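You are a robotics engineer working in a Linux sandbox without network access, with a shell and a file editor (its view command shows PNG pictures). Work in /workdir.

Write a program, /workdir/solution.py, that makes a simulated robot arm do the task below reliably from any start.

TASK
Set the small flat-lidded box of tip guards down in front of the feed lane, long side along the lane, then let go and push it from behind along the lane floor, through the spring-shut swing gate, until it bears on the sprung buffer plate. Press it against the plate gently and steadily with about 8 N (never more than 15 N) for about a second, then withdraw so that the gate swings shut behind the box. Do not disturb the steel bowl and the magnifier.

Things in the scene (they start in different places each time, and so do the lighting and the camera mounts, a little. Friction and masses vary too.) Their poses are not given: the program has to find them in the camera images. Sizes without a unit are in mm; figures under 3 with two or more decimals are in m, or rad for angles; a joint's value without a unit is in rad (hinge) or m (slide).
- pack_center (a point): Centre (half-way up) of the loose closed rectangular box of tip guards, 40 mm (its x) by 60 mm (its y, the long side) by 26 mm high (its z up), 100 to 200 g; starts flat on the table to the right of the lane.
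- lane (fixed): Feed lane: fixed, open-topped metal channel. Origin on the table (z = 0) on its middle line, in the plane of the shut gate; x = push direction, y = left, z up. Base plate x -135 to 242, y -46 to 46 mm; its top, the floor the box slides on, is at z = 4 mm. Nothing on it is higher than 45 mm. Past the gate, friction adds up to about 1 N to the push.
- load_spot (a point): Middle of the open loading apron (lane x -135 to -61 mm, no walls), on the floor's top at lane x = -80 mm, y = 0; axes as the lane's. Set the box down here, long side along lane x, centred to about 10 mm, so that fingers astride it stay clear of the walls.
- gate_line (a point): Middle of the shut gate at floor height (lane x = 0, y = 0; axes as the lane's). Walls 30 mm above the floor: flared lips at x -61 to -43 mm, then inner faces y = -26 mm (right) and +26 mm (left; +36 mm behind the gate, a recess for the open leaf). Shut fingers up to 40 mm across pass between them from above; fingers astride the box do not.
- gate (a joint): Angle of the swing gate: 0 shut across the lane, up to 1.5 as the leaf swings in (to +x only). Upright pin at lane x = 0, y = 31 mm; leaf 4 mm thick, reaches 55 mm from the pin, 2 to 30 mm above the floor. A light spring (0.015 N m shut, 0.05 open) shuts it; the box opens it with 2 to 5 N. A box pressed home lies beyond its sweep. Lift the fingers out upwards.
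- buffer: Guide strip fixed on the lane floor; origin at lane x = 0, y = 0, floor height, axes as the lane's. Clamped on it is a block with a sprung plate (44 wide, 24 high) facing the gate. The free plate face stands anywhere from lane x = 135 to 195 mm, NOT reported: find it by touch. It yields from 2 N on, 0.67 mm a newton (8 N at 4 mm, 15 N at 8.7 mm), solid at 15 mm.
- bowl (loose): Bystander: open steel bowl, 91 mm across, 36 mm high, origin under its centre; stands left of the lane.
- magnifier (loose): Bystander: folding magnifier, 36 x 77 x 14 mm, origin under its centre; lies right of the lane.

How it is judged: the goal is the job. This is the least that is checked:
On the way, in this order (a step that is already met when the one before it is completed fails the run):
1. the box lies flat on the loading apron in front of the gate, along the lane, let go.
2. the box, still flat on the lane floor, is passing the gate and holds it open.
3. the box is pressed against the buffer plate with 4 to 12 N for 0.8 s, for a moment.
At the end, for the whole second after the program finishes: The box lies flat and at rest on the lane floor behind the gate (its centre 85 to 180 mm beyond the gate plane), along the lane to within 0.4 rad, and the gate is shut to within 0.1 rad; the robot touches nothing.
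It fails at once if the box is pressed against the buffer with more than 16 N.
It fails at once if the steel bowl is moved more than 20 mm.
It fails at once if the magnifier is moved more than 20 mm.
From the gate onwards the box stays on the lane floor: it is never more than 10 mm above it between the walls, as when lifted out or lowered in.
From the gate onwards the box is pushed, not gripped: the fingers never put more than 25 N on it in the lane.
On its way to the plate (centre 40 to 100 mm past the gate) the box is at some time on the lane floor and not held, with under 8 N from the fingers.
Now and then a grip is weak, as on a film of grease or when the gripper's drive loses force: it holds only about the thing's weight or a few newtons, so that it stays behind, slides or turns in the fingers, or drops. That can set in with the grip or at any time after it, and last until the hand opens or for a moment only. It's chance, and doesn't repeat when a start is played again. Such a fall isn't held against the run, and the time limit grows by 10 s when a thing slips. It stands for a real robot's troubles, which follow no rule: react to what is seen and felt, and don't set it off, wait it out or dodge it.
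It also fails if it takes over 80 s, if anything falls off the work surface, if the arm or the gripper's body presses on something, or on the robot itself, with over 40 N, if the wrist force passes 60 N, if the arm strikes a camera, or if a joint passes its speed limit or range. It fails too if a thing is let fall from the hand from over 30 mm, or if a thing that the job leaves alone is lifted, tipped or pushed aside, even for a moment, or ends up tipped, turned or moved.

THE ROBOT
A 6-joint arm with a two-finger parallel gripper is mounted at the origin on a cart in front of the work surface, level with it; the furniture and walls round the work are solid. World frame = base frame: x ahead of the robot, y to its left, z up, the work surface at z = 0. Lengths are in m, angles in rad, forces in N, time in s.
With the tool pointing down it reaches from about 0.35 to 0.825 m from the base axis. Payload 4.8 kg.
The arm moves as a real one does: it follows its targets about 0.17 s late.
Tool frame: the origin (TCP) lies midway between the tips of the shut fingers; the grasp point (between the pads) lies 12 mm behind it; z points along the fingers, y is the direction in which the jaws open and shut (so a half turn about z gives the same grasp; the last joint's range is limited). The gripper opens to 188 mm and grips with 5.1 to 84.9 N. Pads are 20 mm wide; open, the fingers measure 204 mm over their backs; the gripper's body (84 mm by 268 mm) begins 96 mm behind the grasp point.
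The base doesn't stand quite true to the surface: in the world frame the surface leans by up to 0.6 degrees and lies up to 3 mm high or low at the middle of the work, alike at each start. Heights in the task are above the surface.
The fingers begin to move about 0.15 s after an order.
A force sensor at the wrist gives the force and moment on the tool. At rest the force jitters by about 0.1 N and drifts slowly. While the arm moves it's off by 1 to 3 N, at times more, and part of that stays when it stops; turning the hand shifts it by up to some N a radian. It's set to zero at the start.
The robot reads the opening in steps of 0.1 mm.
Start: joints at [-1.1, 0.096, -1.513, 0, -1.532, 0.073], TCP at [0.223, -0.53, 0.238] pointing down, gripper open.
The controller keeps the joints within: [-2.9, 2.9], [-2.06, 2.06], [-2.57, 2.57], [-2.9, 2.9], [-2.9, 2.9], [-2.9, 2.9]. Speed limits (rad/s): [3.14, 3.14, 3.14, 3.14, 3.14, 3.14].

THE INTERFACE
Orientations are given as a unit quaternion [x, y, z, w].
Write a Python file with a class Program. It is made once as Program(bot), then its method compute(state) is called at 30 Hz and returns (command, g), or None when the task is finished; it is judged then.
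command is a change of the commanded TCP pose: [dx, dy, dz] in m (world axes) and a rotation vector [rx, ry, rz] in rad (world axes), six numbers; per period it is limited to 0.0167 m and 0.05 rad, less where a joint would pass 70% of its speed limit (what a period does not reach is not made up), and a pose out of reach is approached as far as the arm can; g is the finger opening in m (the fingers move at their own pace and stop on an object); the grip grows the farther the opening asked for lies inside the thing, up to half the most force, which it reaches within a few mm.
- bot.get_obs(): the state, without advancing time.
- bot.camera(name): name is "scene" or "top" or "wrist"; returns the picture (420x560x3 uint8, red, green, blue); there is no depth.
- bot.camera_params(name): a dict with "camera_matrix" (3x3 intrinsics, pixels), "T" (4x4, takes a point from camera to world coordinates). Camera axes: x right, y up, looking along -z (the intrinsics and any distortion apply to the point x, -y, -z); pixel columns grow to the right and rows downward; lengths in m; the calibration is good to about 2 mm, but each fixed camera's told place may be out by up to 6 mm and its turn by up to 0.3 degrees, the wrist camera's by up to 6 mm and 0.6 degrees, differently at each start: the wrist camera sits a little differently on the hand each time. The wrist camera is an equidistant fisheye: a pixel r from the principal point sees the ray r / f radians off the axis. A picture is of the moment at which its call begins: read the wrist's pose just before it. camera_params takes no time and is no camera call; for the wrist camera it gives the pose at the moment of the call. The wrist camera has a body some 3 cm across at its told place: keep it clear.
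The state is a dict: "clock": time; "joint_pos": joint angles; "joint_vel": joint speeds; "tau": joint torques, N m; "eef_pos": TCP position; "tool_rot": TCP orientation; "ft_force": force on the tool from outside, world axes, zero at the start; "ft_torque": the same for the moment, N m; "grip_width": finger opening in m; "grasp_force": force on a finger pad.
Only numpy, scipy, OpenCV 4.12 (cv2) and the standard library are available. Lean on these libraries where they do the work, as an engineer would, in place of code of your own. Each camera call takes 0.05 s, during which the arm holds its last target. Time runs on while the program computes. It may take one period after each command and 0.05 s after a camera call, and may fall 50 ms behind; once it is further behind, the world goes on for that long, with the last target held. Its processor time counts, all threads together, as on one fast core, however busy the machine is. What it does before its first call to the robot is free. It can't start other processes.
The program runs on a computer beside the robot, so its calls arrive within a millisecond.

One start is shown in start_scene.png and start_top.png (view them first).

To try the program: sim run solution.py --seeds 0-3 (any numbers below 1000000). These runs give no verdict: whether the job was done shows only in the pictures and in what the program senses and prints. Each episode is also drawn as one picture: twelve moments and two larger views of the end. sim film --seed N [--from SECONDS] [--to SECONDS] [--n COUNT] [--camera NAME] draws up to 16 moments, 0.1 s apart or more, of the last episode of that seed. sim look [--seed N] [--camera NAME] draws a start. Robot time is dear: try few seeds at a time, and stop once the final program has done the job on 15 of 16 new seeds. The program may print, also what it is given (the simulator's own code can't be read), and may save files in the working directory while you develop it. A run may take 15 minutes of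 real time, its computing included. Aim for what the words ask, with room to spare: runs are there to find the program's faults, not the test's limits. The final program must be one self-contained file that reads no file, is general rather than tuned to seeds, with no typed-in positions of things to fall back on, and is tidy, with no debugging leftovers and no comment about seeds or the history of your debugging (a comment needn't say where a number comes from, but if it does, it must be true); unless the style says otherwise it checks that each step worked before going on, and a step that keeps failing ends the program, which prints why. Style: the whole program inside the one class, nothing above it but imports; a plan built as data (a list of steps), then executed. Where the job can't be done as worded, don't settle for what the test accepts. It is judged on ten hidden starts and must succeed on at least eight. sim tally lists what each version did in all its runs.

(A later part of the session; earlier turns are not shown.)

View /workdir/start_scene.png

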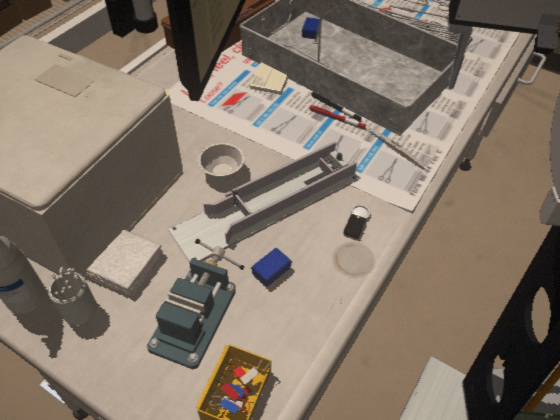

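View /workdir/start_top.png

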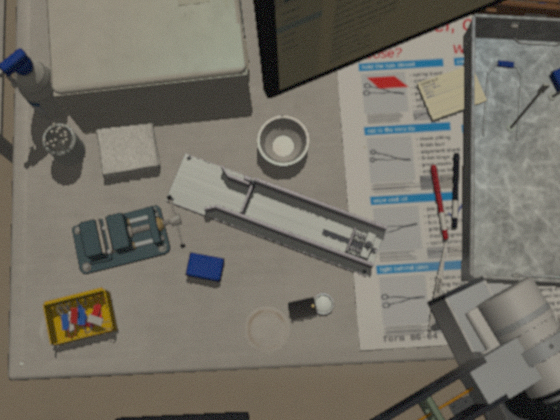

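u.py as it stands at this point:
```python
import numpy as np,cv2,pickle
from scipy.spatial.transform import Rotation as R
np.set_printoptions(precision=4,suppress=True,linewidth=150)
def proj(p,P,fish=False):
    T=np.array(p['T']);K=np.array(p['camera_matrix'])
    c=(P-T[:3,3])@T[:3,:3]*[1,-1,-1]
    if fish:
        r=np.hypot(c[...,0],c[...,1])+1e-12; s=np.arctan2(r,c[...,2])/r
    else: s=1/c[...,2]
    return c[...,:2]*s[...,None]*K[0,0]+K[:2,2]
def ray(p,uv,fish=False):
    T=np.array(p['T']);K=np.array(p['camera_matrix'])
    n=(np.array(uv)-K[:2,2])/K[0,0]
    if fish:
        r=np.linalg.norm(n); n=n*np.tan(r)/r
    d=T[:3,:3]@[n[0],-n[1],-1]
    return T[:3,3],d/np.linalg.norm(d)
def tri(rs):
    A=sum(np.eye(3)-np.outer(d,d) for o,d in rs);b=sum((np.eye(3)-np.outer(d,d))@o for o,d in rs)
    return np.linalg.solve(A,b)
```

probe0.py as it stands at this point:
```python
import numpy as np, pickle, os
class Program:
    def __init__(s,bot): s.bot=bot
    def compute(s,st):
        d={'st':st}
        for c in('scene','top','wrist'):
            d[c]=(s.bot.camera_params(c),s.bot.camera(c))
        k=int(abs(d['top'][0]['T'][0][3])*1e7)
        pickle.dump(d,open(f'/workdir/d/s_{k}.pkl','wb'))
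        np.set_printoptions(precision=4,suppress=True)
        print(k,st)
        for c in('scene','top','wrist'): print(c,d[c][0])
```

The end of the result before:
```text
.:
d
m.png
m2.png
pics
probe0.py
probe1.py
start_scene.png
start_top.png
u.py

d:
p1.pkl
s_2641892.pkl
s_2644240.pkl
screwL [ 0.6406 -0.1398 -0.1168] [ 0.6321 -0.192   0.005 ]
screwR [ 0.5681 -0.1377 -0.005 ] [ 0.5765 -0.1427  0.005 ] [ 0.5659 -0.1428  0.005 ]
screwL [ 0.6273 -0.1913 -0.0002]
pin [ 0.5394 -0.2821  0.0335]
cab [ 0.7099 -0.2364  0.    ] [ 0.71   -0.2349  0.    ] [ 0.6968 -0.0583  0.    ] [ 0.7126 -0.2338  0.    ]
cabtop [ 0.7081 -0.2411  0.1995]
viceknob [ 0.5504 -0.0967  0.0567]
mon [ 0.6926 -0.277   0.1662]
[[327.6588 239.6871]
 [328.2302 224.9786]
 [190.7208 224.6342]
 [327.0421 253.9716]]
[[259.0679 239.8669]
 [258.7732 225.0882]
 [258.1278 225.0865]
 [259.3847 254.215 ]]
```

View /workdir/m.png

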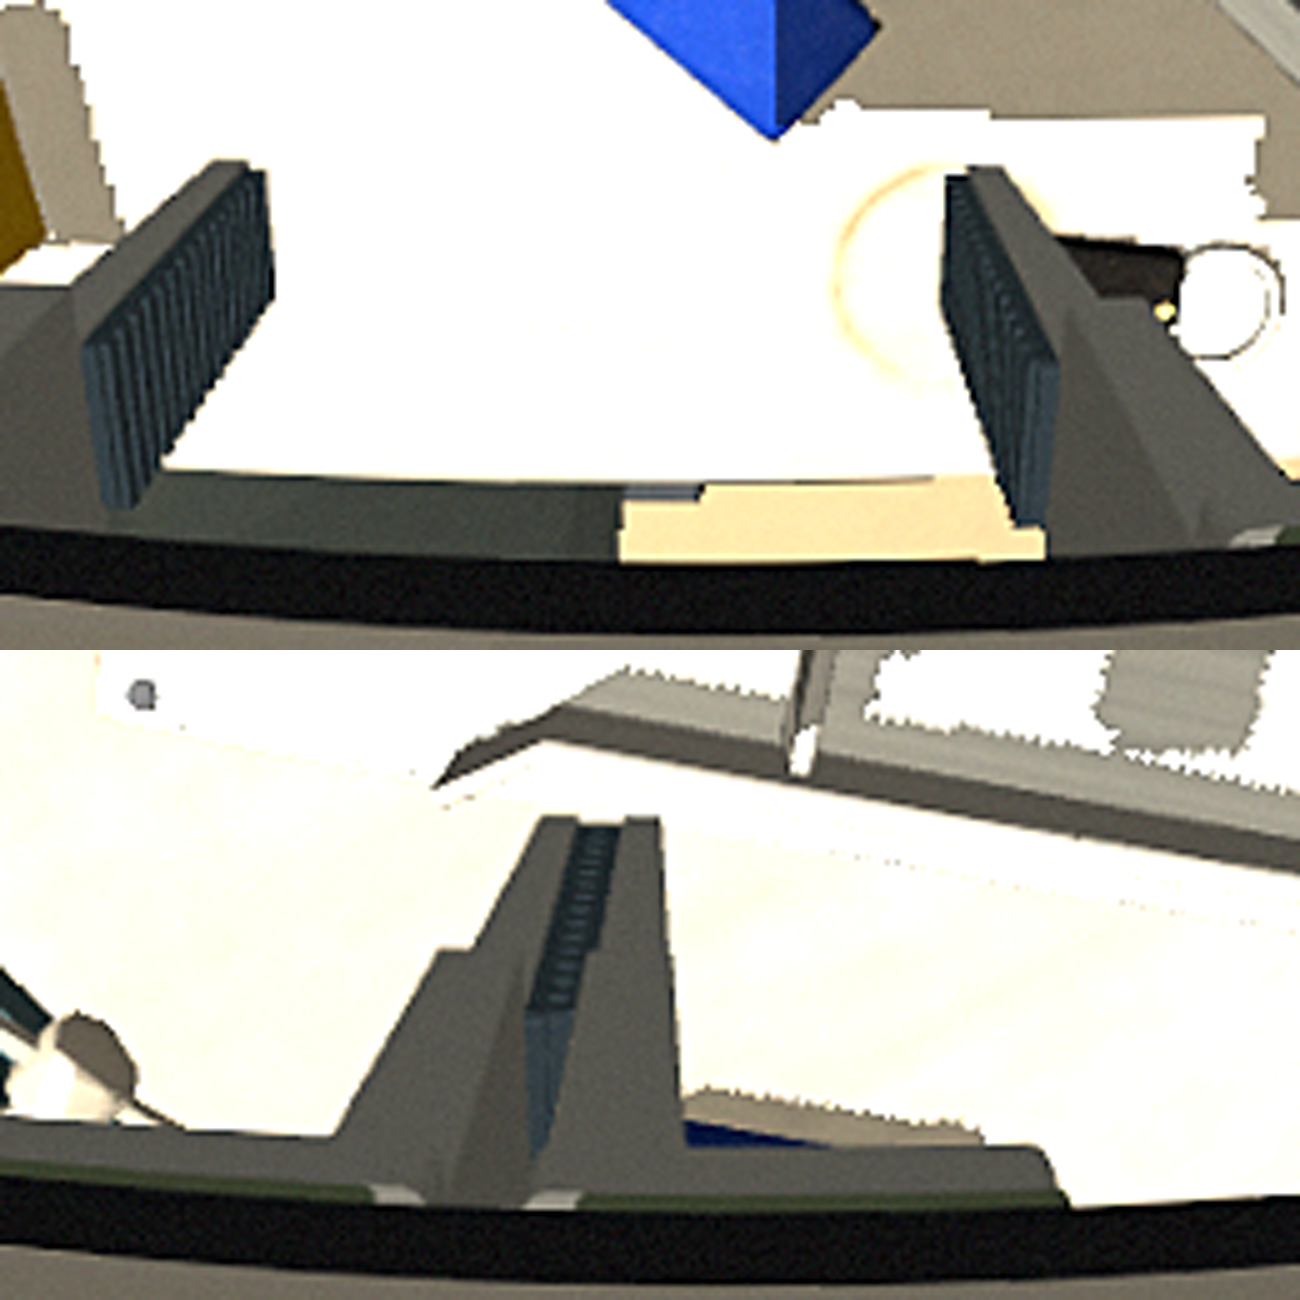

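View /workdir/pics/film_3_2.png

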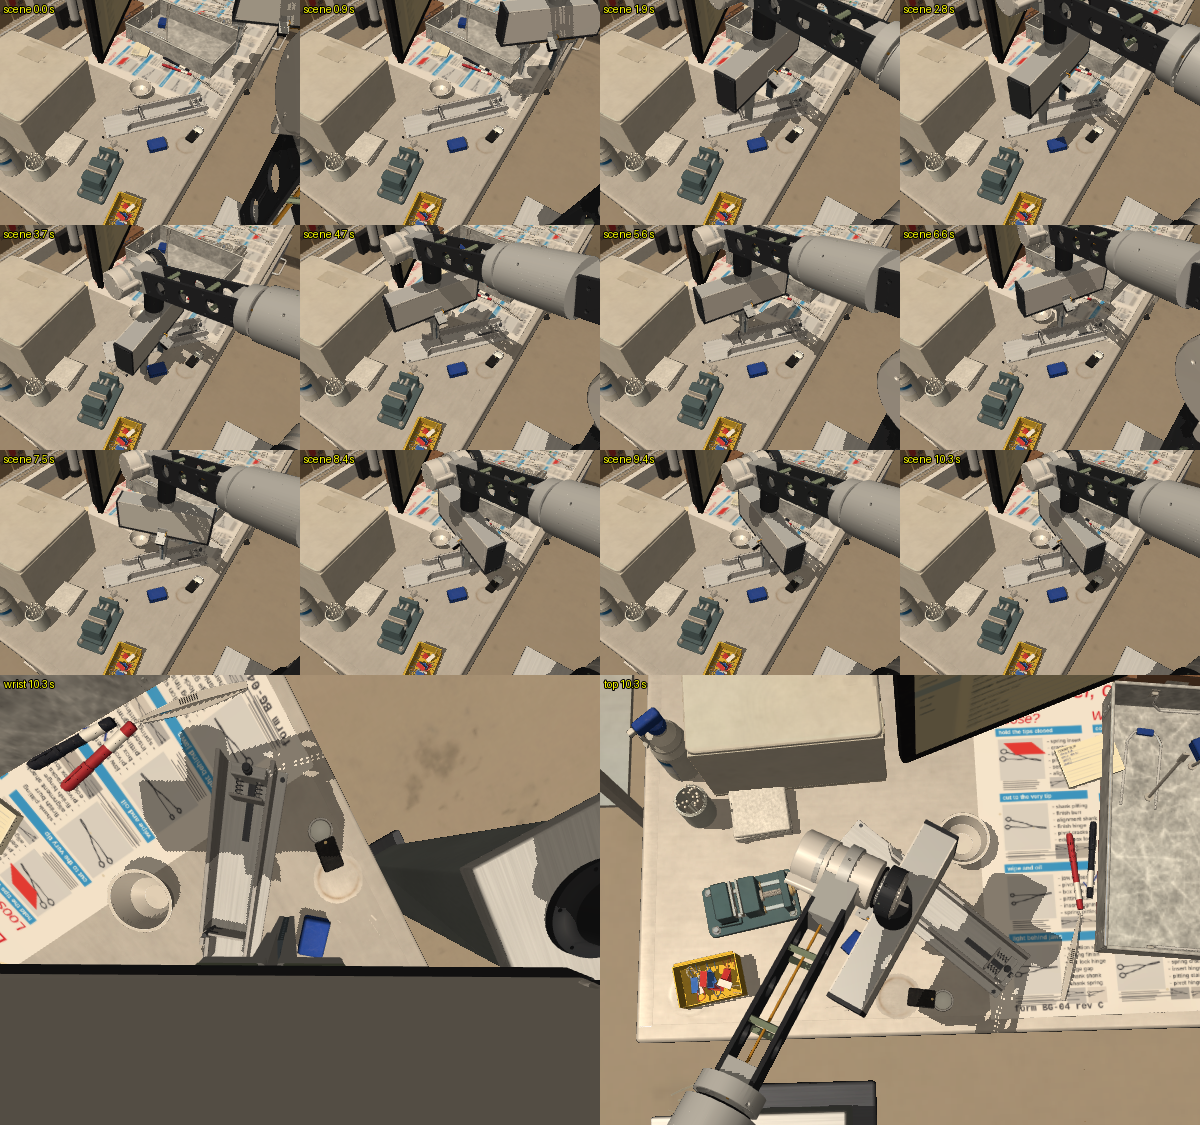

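```bash
cd /workdir; python3 -c "
from u import *
import itertools
o=pickle.load(open('d/p1.pkl','rb'))
out=[]
for i,c,x0,y0 in((2,'scene',130,40),(4,'scene',190,50),(1,'scene',180,110),(1,'top',110,130)):
  st=o[i]['st'];Rt=R.from_quat(st['tool_rot']).as_matrix()
  im=cv2.resize(o[i][c][1][y0:y0+200,x0:x0+220,::-1],None,fx=4,fy=4,interpolation=cv2.INTER_CUBIC)
  C=np.array(list(itertools.product((-.03,.03),(-.134,.134),(-.108,-.19))))
  uv=((proj(o[i][c][0],C@Rt.T+st['eef_pos'])-[x0,y0]+.5)*4).astype(int)
  for a in range(8):
    for b in(1,2,4): cv2.line(im,tuple(uv[a]),tuple(uv[a^b]),(0,0,255),1)
  cv2.circle(im,tuple(((proj(o[i][c][0],st['eef_pos'])-[x0,y0]+.5)*4).astype(int)),3,(0,255,0))
  out.append(im)
cv2.imwrite('m.png',np.vstack([np.hstack(out[:2]),np.hstack(out[2:])]))
"
cat > probe0.py <<'E'
import numpy as np, pickle
class Program:
    def __init__(s,bot): s.bot=bot
    def compute(s,st):
        d={'st':st}
        for c in('wrist','scene','top'):
            d[c]=(s.bot.camera_params(c),s.bot.camera(c))
        k=int(abs(d['top'][0]['T'][0][3])*1e7)
        pickle.dump(d,open(f'/workdir/d/s_{k}.pkl','wb'));print(k)
E
sim run probe0.py --seeds 0-19 | grep -v -e peaks -e printed | paste - -
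```

View /workdir/m.png

```text
seed 0: ran (1.45 s)	    2644240
seed 1: ran (1.45 s)	    2641892
seed 2: ran (1.45 s)	    2505318
seed 3: ran (1.45 s)	    2657696
seed 4: ran (1.45 s)	    2663710
seed 5: ran (1.45 s)	    2408636
seed 6: ran (1.45 s)	    2486457
seed 7: ran (1.45 s)	    2655012
seed 8: ran (1.45 s)	    2397154
seed 9: ran (1.45 s)	    2384582
seed 10: ran (1.45 s)	    2534845
seed 11: ran (1.45 s)	    2417114
seed 12: ran (1.45 s)	    2454606
seed 13: ran (1.45 s)	    2645731
seed 14: ran (1.45 s)	    2405394
seed 15: ran (1.45 s)	    2443000
seed 16: ran (1.45 s)	    2383236
seed 17: ran (1.45 s)	    2614554
seed 18: ran (1.45 s)	    2353651
seed 19: ran (1.45 s)	    2458857
20 run
```

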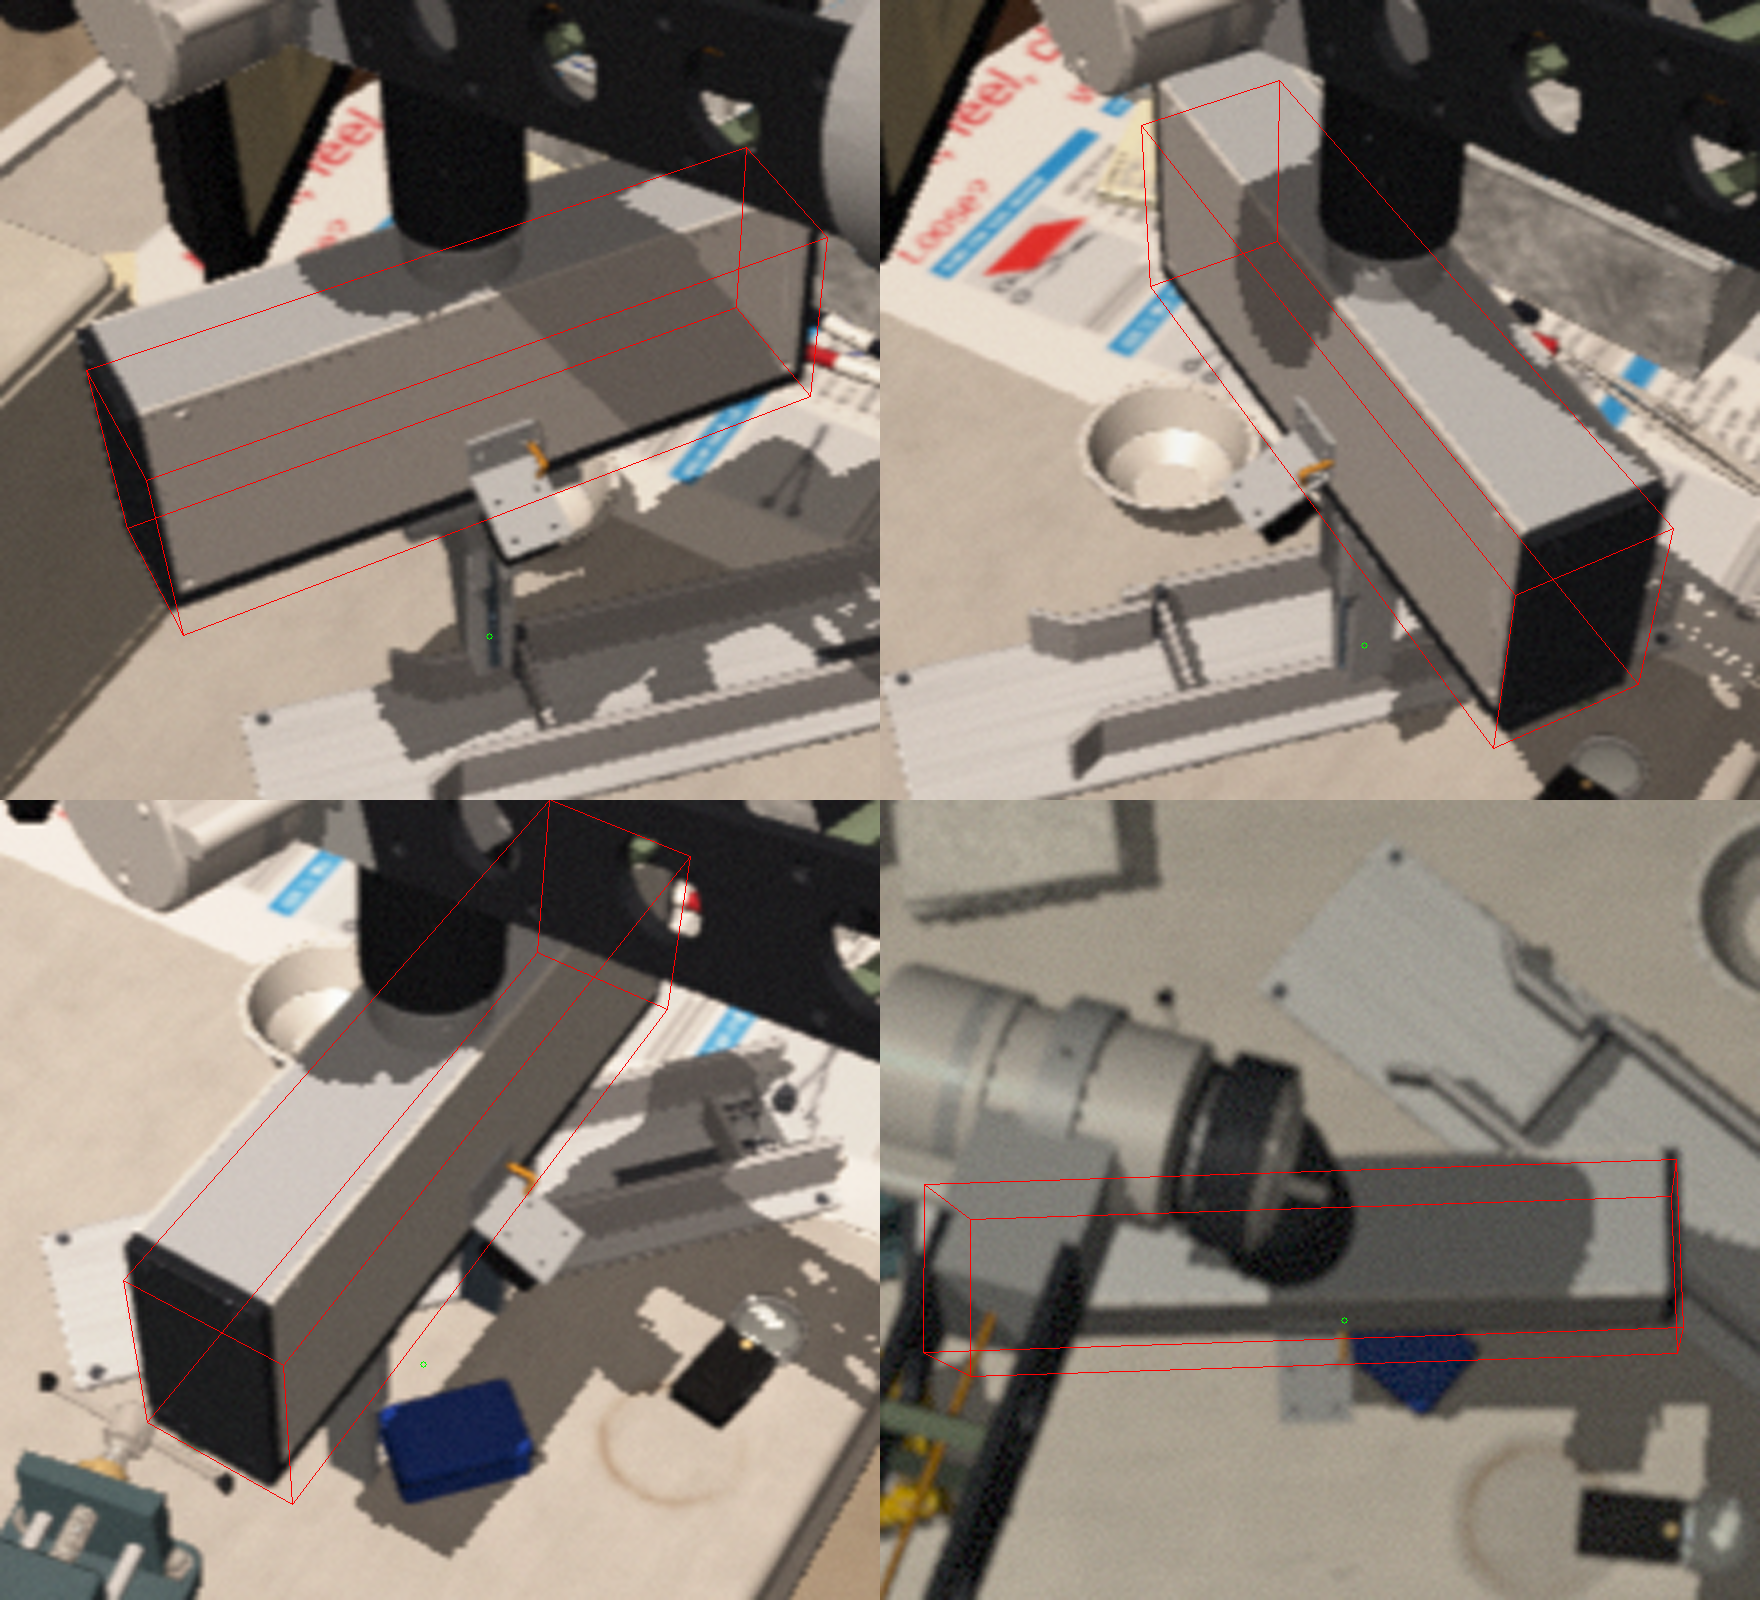

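```bash
cd /workdir; cat > c.py <<'E'
from u import *
import time
K=[2644240,2641892,2505318,2657696,2663710,2408636,2486457,2655012,2397154,2384582,2534845,2417114,2454606,2645731,2405394,2443000,2383236,2614554,2353651,2458857]
def coarse(p,im):
    g=np.log(cv2.cvtColor(im,cv2.COLOR_RGB2GRAY).astype('f4')+10)
    dark=np.minimum(cv2.morphologyEx(cv2.GaussianBlur(g,(0,0),.7),cv2.MORPH_BLACKHAT,cv2.getStructuringElement(cv2.MORPH_ELLIPSE,(11,11))),.35)
    s=.0025
    X,Y=np.meshgrid(np.arange(.05,1.0,s),np.arange(-.85,.4,s))
    o=cv2.remap(dark,proj(p,np.dstack([X,Y,0*X+.018])).astype('f4'),None,cv2.INTER_LINEAR)
    L=[[(-61,-41),(-43,-28),(240,-28)],[(-61,41),(-43,28),(0,28)],[(0,38),(240,38)],[(0,31),(0,-24)]]
    res=[]
    for a in np.radians(np.arange(-180,180,2)):
        t=np.zeros((161,161),'u1');r=np.array([[np.cos(a),-np.sin(a)],[np.sin(a),np.cos(a)]])
        f=lambda l:np.round((((np.array(l)-[55,0])*1e-3)@r.T/s+80)*16).astype('i4')
        cv2.polylines(t,[f(l) for l in L],False,255,2,cv2.LINE_AA,4)
        m=cv2.fillPoly(np.zeros_like(t),[f([(-135,-50),(242,-50),(242,50),(-135,50)])],1,8,4)
        t=t.astype('f4')/t.sum()-m.astype('f4')/m.sum()
        _,v,_,loc=cv2.minMaxLoc(cv2.matchTemplate(o,t.astype('f4'),cv2.TM_CCORR))
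        c=np.array([X[0,loc[0]+80],Y[loc[1]+80,0]])-r@[.055,0]
        res.append((v,*c,a))
    res=np.array(res);b=res[res[:,0].argmax()]
    return b,res[abs(res[:,3]-b[3])>.3,0].max()
if __name__=='__main__':
  out=[];P=[]
  for i,k in enumerate(K):
    d=pickle.load(open(f'd/s_{k}.pkl','rb'));p,im=d['top']
    t=time.process_time();b,sec=coarse(p,im);t=time.process_time()-t
    r=R.from_euler('z',b[3]).as_matrix();o=np.r_[b[1:3],0];P.append(b[1:])
    w=lambda q:np.array(q)@r.T+o
    print(i,b[:3],round(np.degrees(b[3])),round(sec,3),round(t,2),'placecorner',w([-.078-.134,.028,0])[:2],'knob',((np.array([.555,-.099,0])-o)@r)[:2])
    v=cv2.resize(im[100:340,110:450,::-1],None,fx=1.25,fy=1.25,interpolation=cv2.INTER_CUBIC)
    for q in proj(p,w([[-.127,.038,.005],[-.127,-.038,.005],[.234,-.038,.005],[0,.031,.043]])): cv2.circle(v,tuple(((q-[110,100]+.5)*1.25).astype(int)),6,(0,0,255))
    out.append(v)
  np.save('d/P.npy',P)
  cv2.imwrite('m.png',np.vstack([np.hstack(out[i:i+4]) for i in range(0,20,4)]))
E
python3 c.py
```

View /workdir/m.png

```text
0 [ 0.1887  0.5598 -0.2605] -126 0.141 0.36 placecorner [ 0.7071 -0.1055] knob [-0.1278 -0.0988]
1 [ 0.2217  0.5274 -0.2148] -114 0.169 0.2 placecorner [ 0.6392 -0.0325] knob [-0.117  -0.0218]
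2 [ 0.1161  0.5268 -0.2716] -132 0.11 0.2 placecorner [ 0.6895 -0.1328] knob [-0.1472 -0.0946]
3 [ 0.1841  0.5091 -0.2709] -122 0.139 0.2 placecorner [ 0.6452 -0.1059] knob [-0.17   -0.0522]
4 [ 0.1999  0.5518 -0.2491] -132 0.157 0.19 placecorner [ 0.7145 -0.1103] knob [-0.1137 -0.0981]
5 [ 0.1938  0.5066 -0.2456] -116 0.147 0.19 placecorner [ 0.6247 -0.0673] knob [-0.1529 -0.0208]
6 [ 0.1942  0.5348 -0.2605] -126 0.147 0.19 placecorner [ 0.6821 -0.1055] knob [-0.1425 -0.0786]
7 [ 0.2051  0.5414 -0.2242] -128 0.168 0.19 placecorner [ 0.6939 -0.0743] knob [-0.107  -0.0663]
8 [ 0.1755  0.5233 -0.2214] -118 0.134 0.2 placecorner [ 0.6476 -0.0474] knob [-0.123  -0.0295]
9 [ 0.2228  0.5608 -0.2589] -118 0.171 0.19 placecorner [ 0.6851 -0.0849] knob [-0.1385 -0.0802]
10 [ 0.2116  0.5604 -0.2629] -130 0.158 0.2 placecorner [ 0.7181 -0.1185] knob [-0.1221 -0.1094]
11 [ 0.1828  0.4993 -0.2516] -132 0.163 0.19 placecorner [ 0.662  -0.1128] knob [-0.1507 -0.0607]
12 [ 0.1921  0.5179 -0.2179] -130 0.146 0.19 placecorner [ 0.6756 -0.0735] knob [-0.1149 -0.048 ]
13 [ 0.163   0.5108 -0.2219] -124 0.127 0.19 placecorner [ 0.6525 -0.0618] knob [-0.1266 -0.032 ]
14 [ 0.1833  0.5516 -0.2506] -116 0.136 0.2 placecorner [ 0.6697 -0.0723] knob [-0.1377 -0.0634]
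15 [ 0.2031  0.5418 -0.2266] -132 0.155 0.19 placecorner [ 0.7045 -0.0878] knob [-0.1037 -0.0756]
16 [ 0.2234  0.5323 -0.2555] -126 0.178 0.19 placecorner [ 0.6796 -0.1005] knob [-0.1399 -0.0736]
17 [ 0.2193  0.5448 -0.268 ] -126 0.165 0.19 placecorner [ 0.6921 -0.113 ] knob [-0.1427 -0.0911]
18 [ 0.1885  0.5293 -0.2316] -132 0.138 0.19 placecorner [ 0.692  -0.0928] knob [-0.1158 -0.0696]
19 [ 0.1891  0.5318 -0.2166] -132 0.141 0.19 placecorner [ 0.6945 -0.0778] knob [-0.1029 -0.0615]
```

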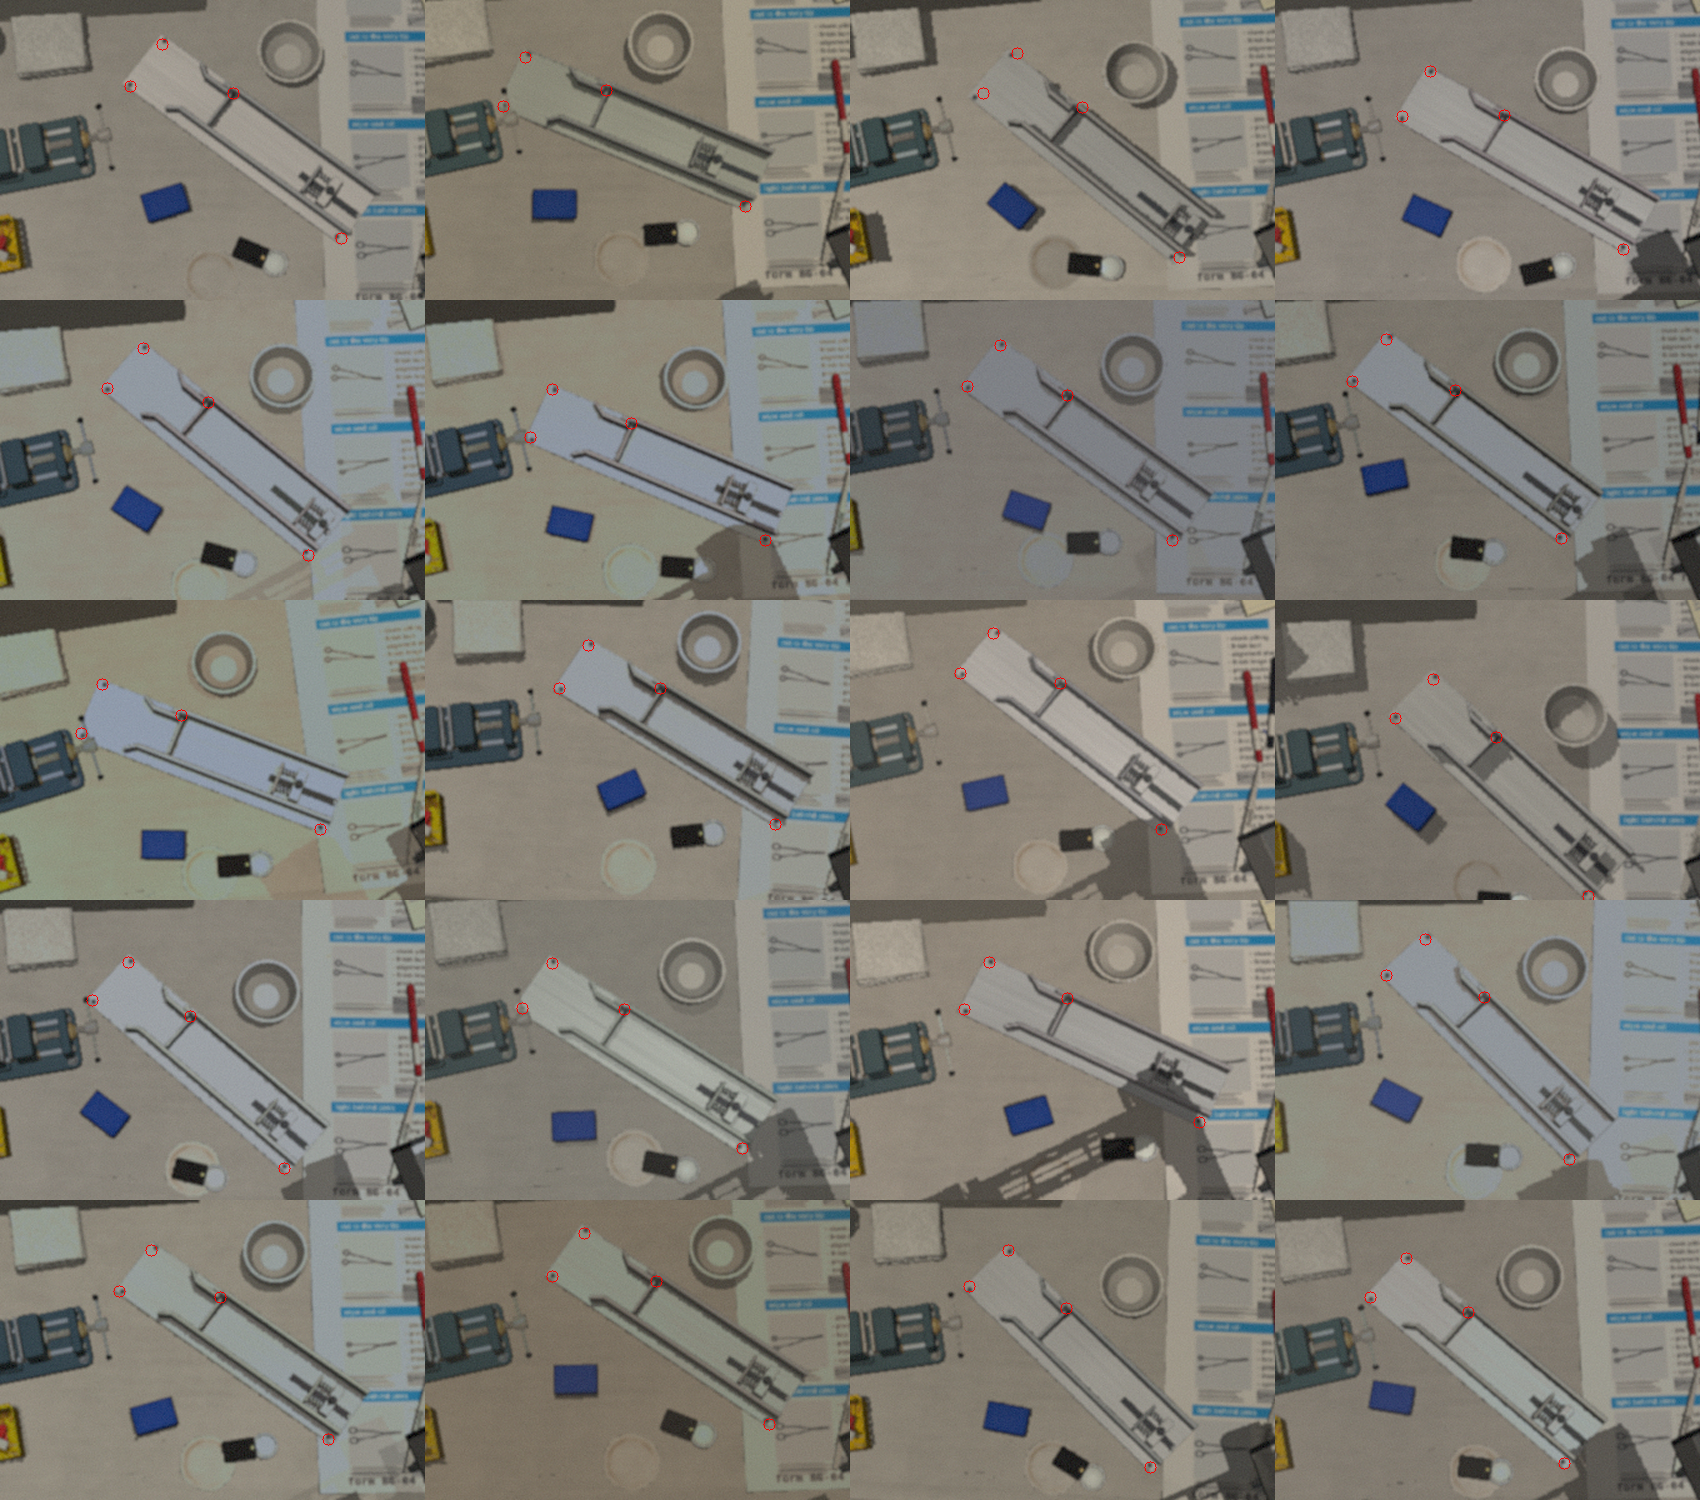

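```bash
cd /workdir; cat > k.py <<'E'
from c import *
from scipy.optimize import least_squares
o=pickle.load(open('d/p1.pkl','rb'))+[pickle.load(open('d/s_2641892.pkl','rb'))]
def fk(v,q):
    h,L1,L2,e,L3,d=v
    Z=lambda a:R.from_euler('z',a);Y=lambda a:R.from_euler('y',a)
    r=Z(q[0])*Y(q[1]);p=np.array([0,0,h])+r.apply([0,0,L1])
    r=r*Y(-q[2]);p=p+r.apply([e,0,L2]);r=r*Z(q[3])*Y(-q[4]);return p+r.apply([0,d,L3])
s=least_squares(lambda v:np.concatenate([fk(v,d['st']['joint_pos'])-d['st']['eef_pos'] for d in o]),[.2,.4,.4,0,.33,0]);print(s.x,abs(s.fun).max())
P=np.load('d/P.npy');out=[]
for i,k in enumerate(K):
    d=pickle.load(open(f'd/s_{k}.pkl','rb'));p,im=d['top']
    X,Y=np.meshgrid(np.arange(.8,.6,-.001),np.arange(.05,-.37,-.001),indexing='ij')
    v=cv2.remap(im[...,::-1].copy(),proj(p,np.dstack([X,Y,0*X+.19])).astype('f4'),None,1)
    g=cv2.blur(v.astype('f4').mean(2),(15,3))
    print(i,[round(.8-.001*(50+np.argmin(g[52:132,c]-g[48:128,c])),3) for c in(100,170,260)])
    v[100]=(0,0,255);v[:,50::100]=(0,0,255);out.append(v)
cv2.imwrite('m.png',np.vstack([np.hstack(out[i:i+4]) for i in range(0,20,4)]))
E
python3 k.py
```

View /workdir/m.png

```text
[ 0.2438  0.3863  0.5367 -0.0001  0.3691 -0.0419] 7.654819718361239e-05
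0 [np.float64(0.714), np.float64(0.719), np.float64(0.725)]
1 [np.float64(0.705), np.float64(0.71), np.float64(0.716)]
2 [np.float64(0.716), np.float64(0.72), np.float64(0.727)]
3 [np.float64(0.709), np.float64(0.714), np.float64(0.721)]
4 [np.float64(0.702), np.float64(0.706), np.float64(0.712)]
5 [np.float64(0.707), np.float64(0.711), np.float64(0.718)]
6 [np.float64(0.709), np.float64(0.714), np.float64(0.72)]
7 [np.float64(0.71), np.float64(0.715), np.float64(0.715)]
8 [np.float64(0.709), np.float64(0.713), np.float64(0.72)]
9 [np.float64(0.717), np.float64(0.722), np.float64(0.72)]
10 [np.float64(0.71), np.float64(0.714), np.float64(0.72)]
11 [np.float64(0.702), np.float64(0.707), np.float64(0.714)]
12 [np.float64(0.709), np.float64(0.714), np.float64(0.72)]
13 [np.float64(0.715), np.float64(0.719), np.float64(0.726)]
14 [np.float64(0.708), np.float64(0.713), np.float64(0.719)]
15 [np.float64(0.708), np.float64(0.714), np.float64(0.719)]
16 [np.float64(0.705), np.float64(0.71), np.float64(0.717)]
17 [np.float64(0.704), np.float64(0.708), np.float64(0.715)]
18 [np.float64(0.71), np.float64(0.714), np.float64(0.721)]
19 [np.float64(0.711), np.float64(0.716), np.float64(0.723)]
```

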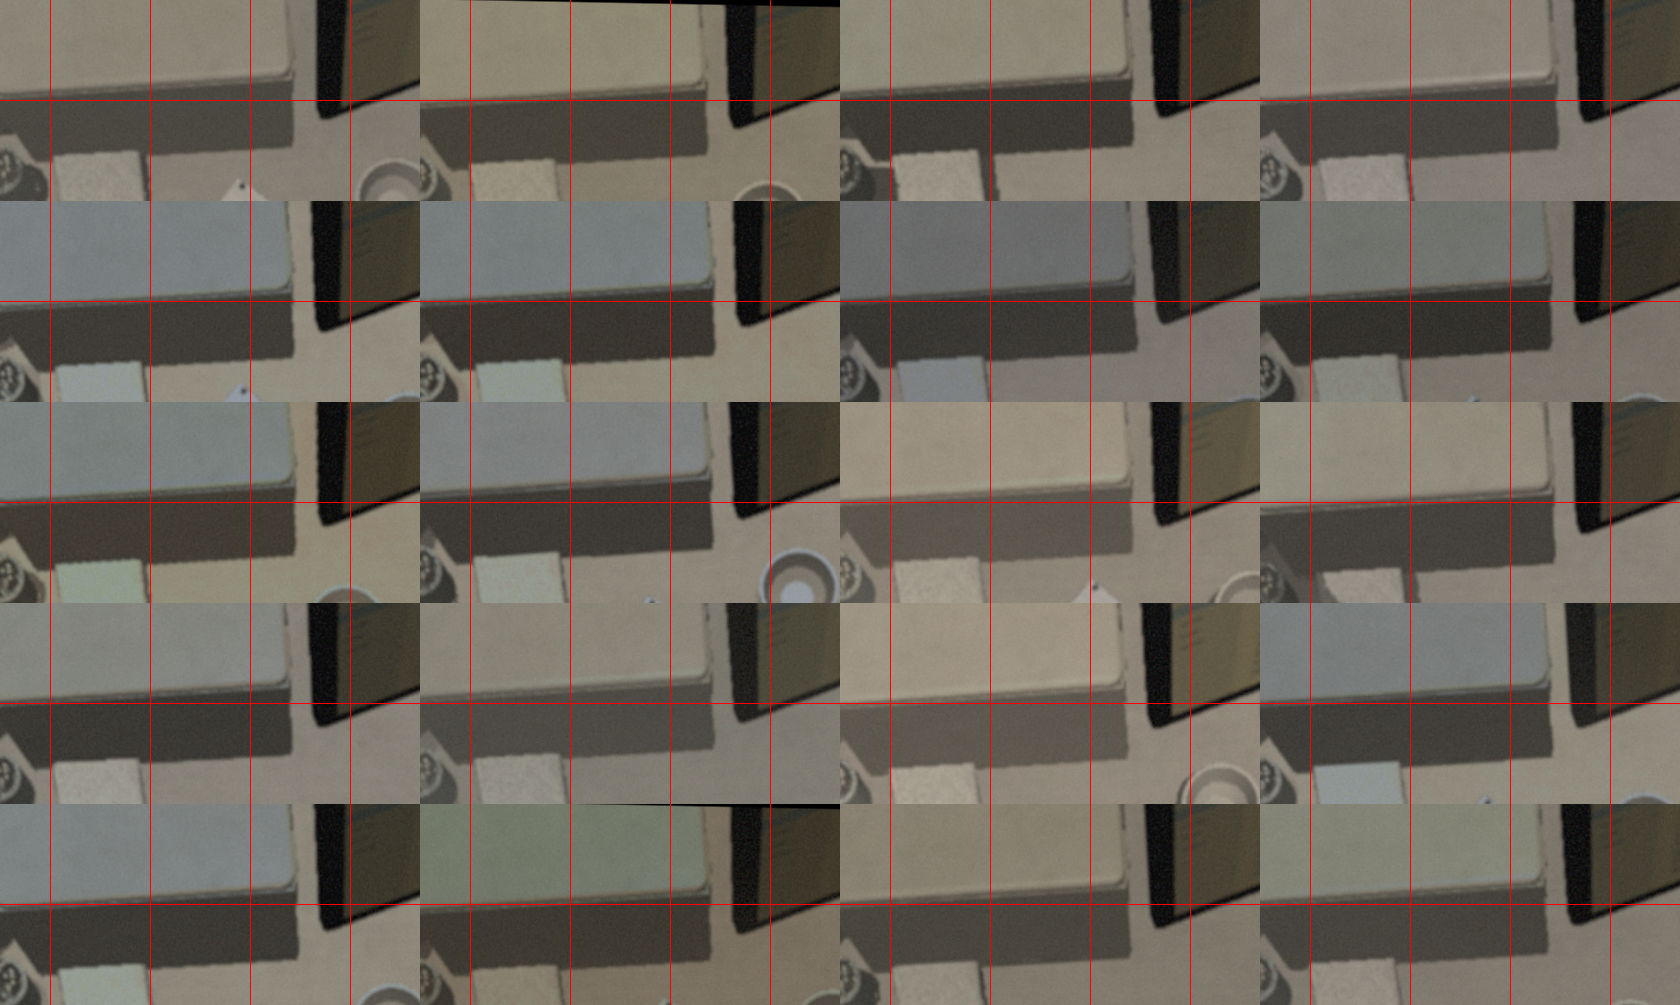

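```bash
cd /workdir; cat > b.py <<'E'
from u import *
from scipy.optimize import least_squares
o=pickle.load(open('d/p1.pkl','rb'))
def cen(i,uv,r=5):
    g=o[i]['wrist'][1].astype('f4').mean(2);uv=np.array(uv,float)
    for _ in range(3):
        p=cv2.getRectSubPix(g,(2*r+1,)*2,tuple(uv));w=np.clip((p.min()+np.percentile(p,75))/2-p,0,None);w=np.minimum(w,w.max()*.5);m=cv2.moments(w);uv+=[m['m10']/m['m00']-r,m['m01']/m['m00']-r]
    return uv
obs=[(2,0,(179.5,126)),(3,0,(94.5,129.5)),(1,1,(230,45.5)),(2,1,(168,208.5)),(3,1,(89,202)),(1,2,(405,72)),(2,2,(312,160.5)),(3,2,(204,157)),(4,2,(137,253)),(4,3,(256,26))]
obs=[(i,k,cen(i,uv,7 if k==2 else 5)) for i,k,uv in obs]+[(2,4,(171,118.3)),(2,5,(159,211.5)),(1,5,(218,45.5)),(3,4,(86.5,123))]
def f(v):
    L=np.array([[v[10],v[11],.005],[v[10],-v[11],.005],[0,.031,v[12]],[v[13],-v[11],.005],[-.135,.046,.004],[-.135,-.046,.004]])
    W=R.from_euler('z',v[3]).apply(L)+v[:3];D=np.eye(4);D[:3,3]=v[4:7];D[:3,:3]=R.from_rotvec(v[7:10]).as_matrix()
    return np.concatenate([proj(dict(o[i]['wrist'][0],T=o[i]['wrist'][0]['T']@D),W[k],True)-uv for i,k,uv in obs]+[v[4:7]/.008,v[7:10]/.012,[v[2]/.005]])
s=least_squares(f,[.52,-.27,0,-2.3,0,0,0,0,0,0,-.127,.038,.04,.234]);print(s.x,s.fun)
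v=s.x;D=np.eye(4);D[:3,3]=v[4:7];D[:3,:3]=R.from_rotvec(v[7:10]).as_matrix()
W=lambda i,uv:ray(dict(o[i]['wrist'][0],T=o[i]['wrist'][0]['T']@D),uv,True)
print('knob',tri([W(1,(157,50)),W(2,(119,263)),W(3,(44,253))]))
st=o[2]['st'];print(proj(dict(o[2]['wrist'][0],T=o[2]['wrist'][0]['T']@D),st['eef_pos']+R.from_quat(st['tool_rot']).apply([.01,0,0]),True))
cv2.imwrite('m.png',np.hstack([cv2.resize(im[...,::-1],None,fx=4,fy=4,interpolation=cv2.INTER_CUBIC) for im in(o[0]['scene'][1][200:400,120:330],o[1]['wrist'][1][20:220,:220])]))
E
python3 b.py
```

View /workdir/m.png

```text
[ 0.5202 -0.262  -0.0004 -2.279   0.0002  0.0089  0.0033 -0.0135  0.006   0.0054 -0.1254  0.0401  0.0234  0.2292] [-0.1691  0.2831 -0.6436 -0.6854  0.5629 -0.2057  0.3926  0.729  -0.1587 -0.2612 -2.2405 -0.0161  2.2405  0.1125 -0.9681 -0.4641 -0.6035  0.6007
 -0.0889 -0.0197  0.3115  0.267   0.2376  1.1813 -0.3731 -0.5497  1.3985 -0.9326  0.0216  1.1101  0.4081 -1.1209  0.5005  0.4522 -0.0875]
knob [ 0.5558 -0.0959  0.0583]
[260.3864 233.8402]
```

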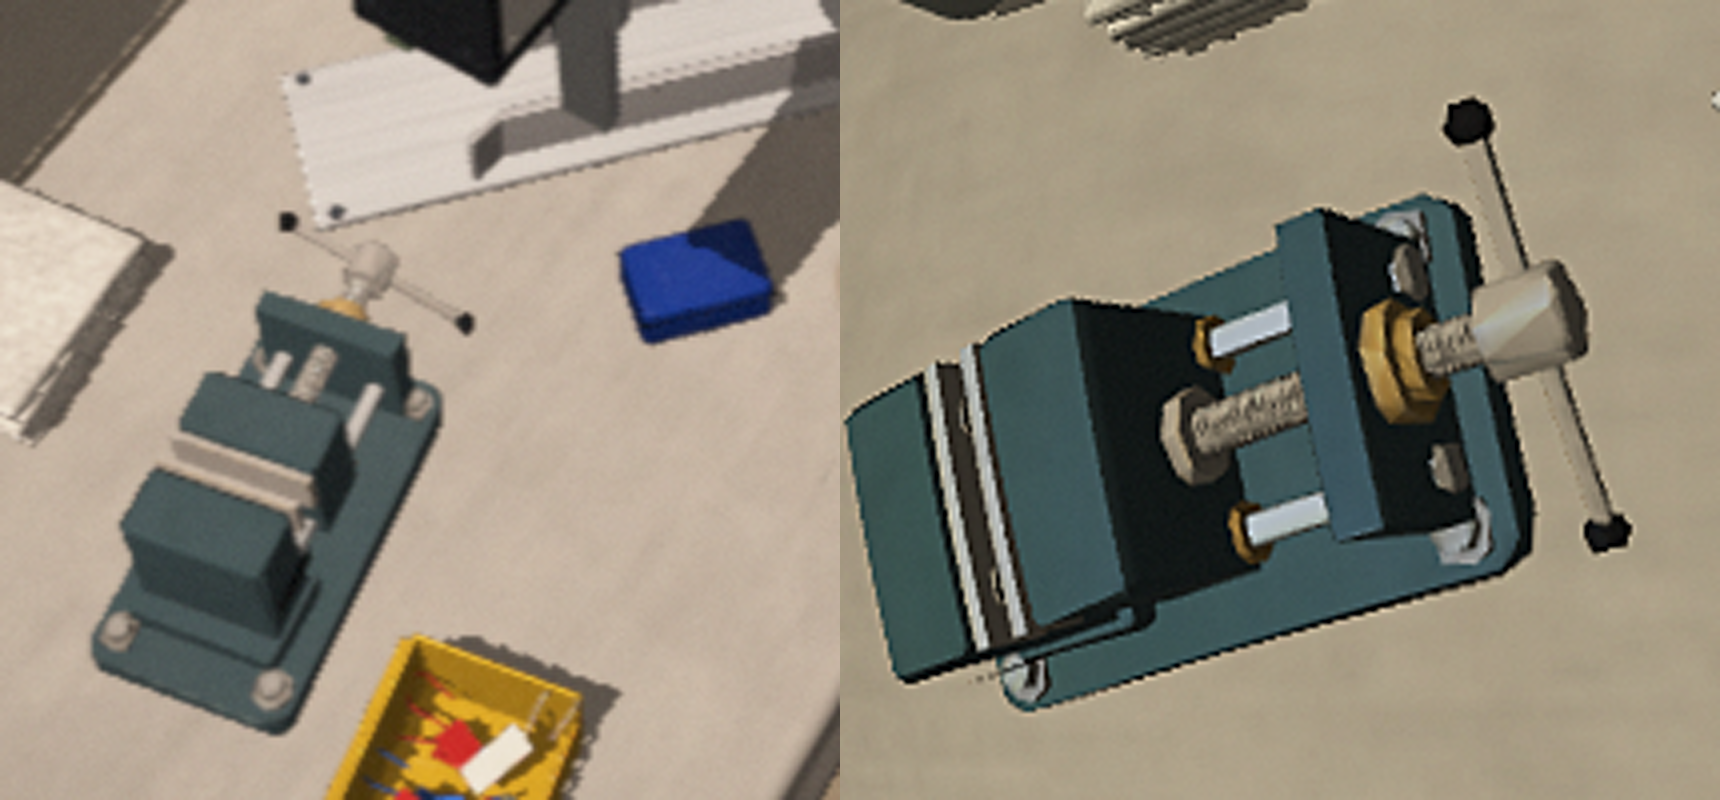

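```bash
cd /workdir; sed -i 's/cen(i,uv,7 if k==2 else 5)/(np.array(uv) if k==2 else cen(i,uv))/' b.py; cat >> b.py <<'E'
S=lambda x,y:ray(o[0]['scene'][0],(120+x/4,200+y/4));V=lambda x,y:W(1,((x-840)/4,20+y/4))
for a,b in(((410,325),(1380,535)),((340,405),(1127,597)),((465,322),(1607,533)),((288,221),(1468,120))): print(tri([S(*a),V(*b)]))
out=[]
for i in (1,2,3,4):
  p=dict(o[i]['wrist'][0],T=o[i]['wrist'][0]['T']@D);row=[]
  for c in([-.127,.039,.005],[-.127,-.039,.005],[0,.031,.04],[.23,-.039,.005]):
    X,Y=np.meshgrid(np.arange(-.02,.02,.0001),np.arange(.02,-.02,-.0001))
    P=(np.dstack([X,Y,0*X])+c)@R.from_euler('z',v[3]).as_matrix().T+v[:3]
    q=cv2.remap(o[i]['wrist'][1][...,::-1].copy(),proj(p,P,True).astype('f4'),None,2);q=(255*(q/255)**.6).astype('u1');cv2.circle(q,(200,200),3,(0,0,255),-1);row.append(q[:400,:400])
  out.append(np.hstack(row))
cv2.imwrite('m.png',cv2.resize(np.vstack(out),None,fx=.7,fy=.7))
E
python3 b.py
```

View /workdir/m.png

```text
[ 0.5185 -0.2622 -0.0005 -2.2758 -0.0004  0.0012  0.002   0.0041  0.0033  0.0008 -0.1254  0.0401  0.0318  0.2263] [ 0.1515 -0.1898 -0.4851 -0.7534  0.0725 -0.4951  0.7468  0.5324 -0.29   -0.0436 -1.5562  2.0822  2.7317 -0.7775 -3.1094 -0.6604  0.7959  1.0093
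 -0.7745 -0.1681  0.5868 -0.1864  0.4919  1.1829 -0.8911 -0.6884  1.5412 -0.9926 -0.0482  0.1454  0.2442  0.3453  0.2762  0.0644 -0.0984]
knob [ 0.5533 -0.0951  0.0568]
[260.3199 228.0277]
[ 0.4797 -0.078   0.0579]
[ 0.4731 -0.0284  0.0731]
[ 0.4776 -0.1103  0.0172]
[ 0.5561 -0.0937  0.0528]
```

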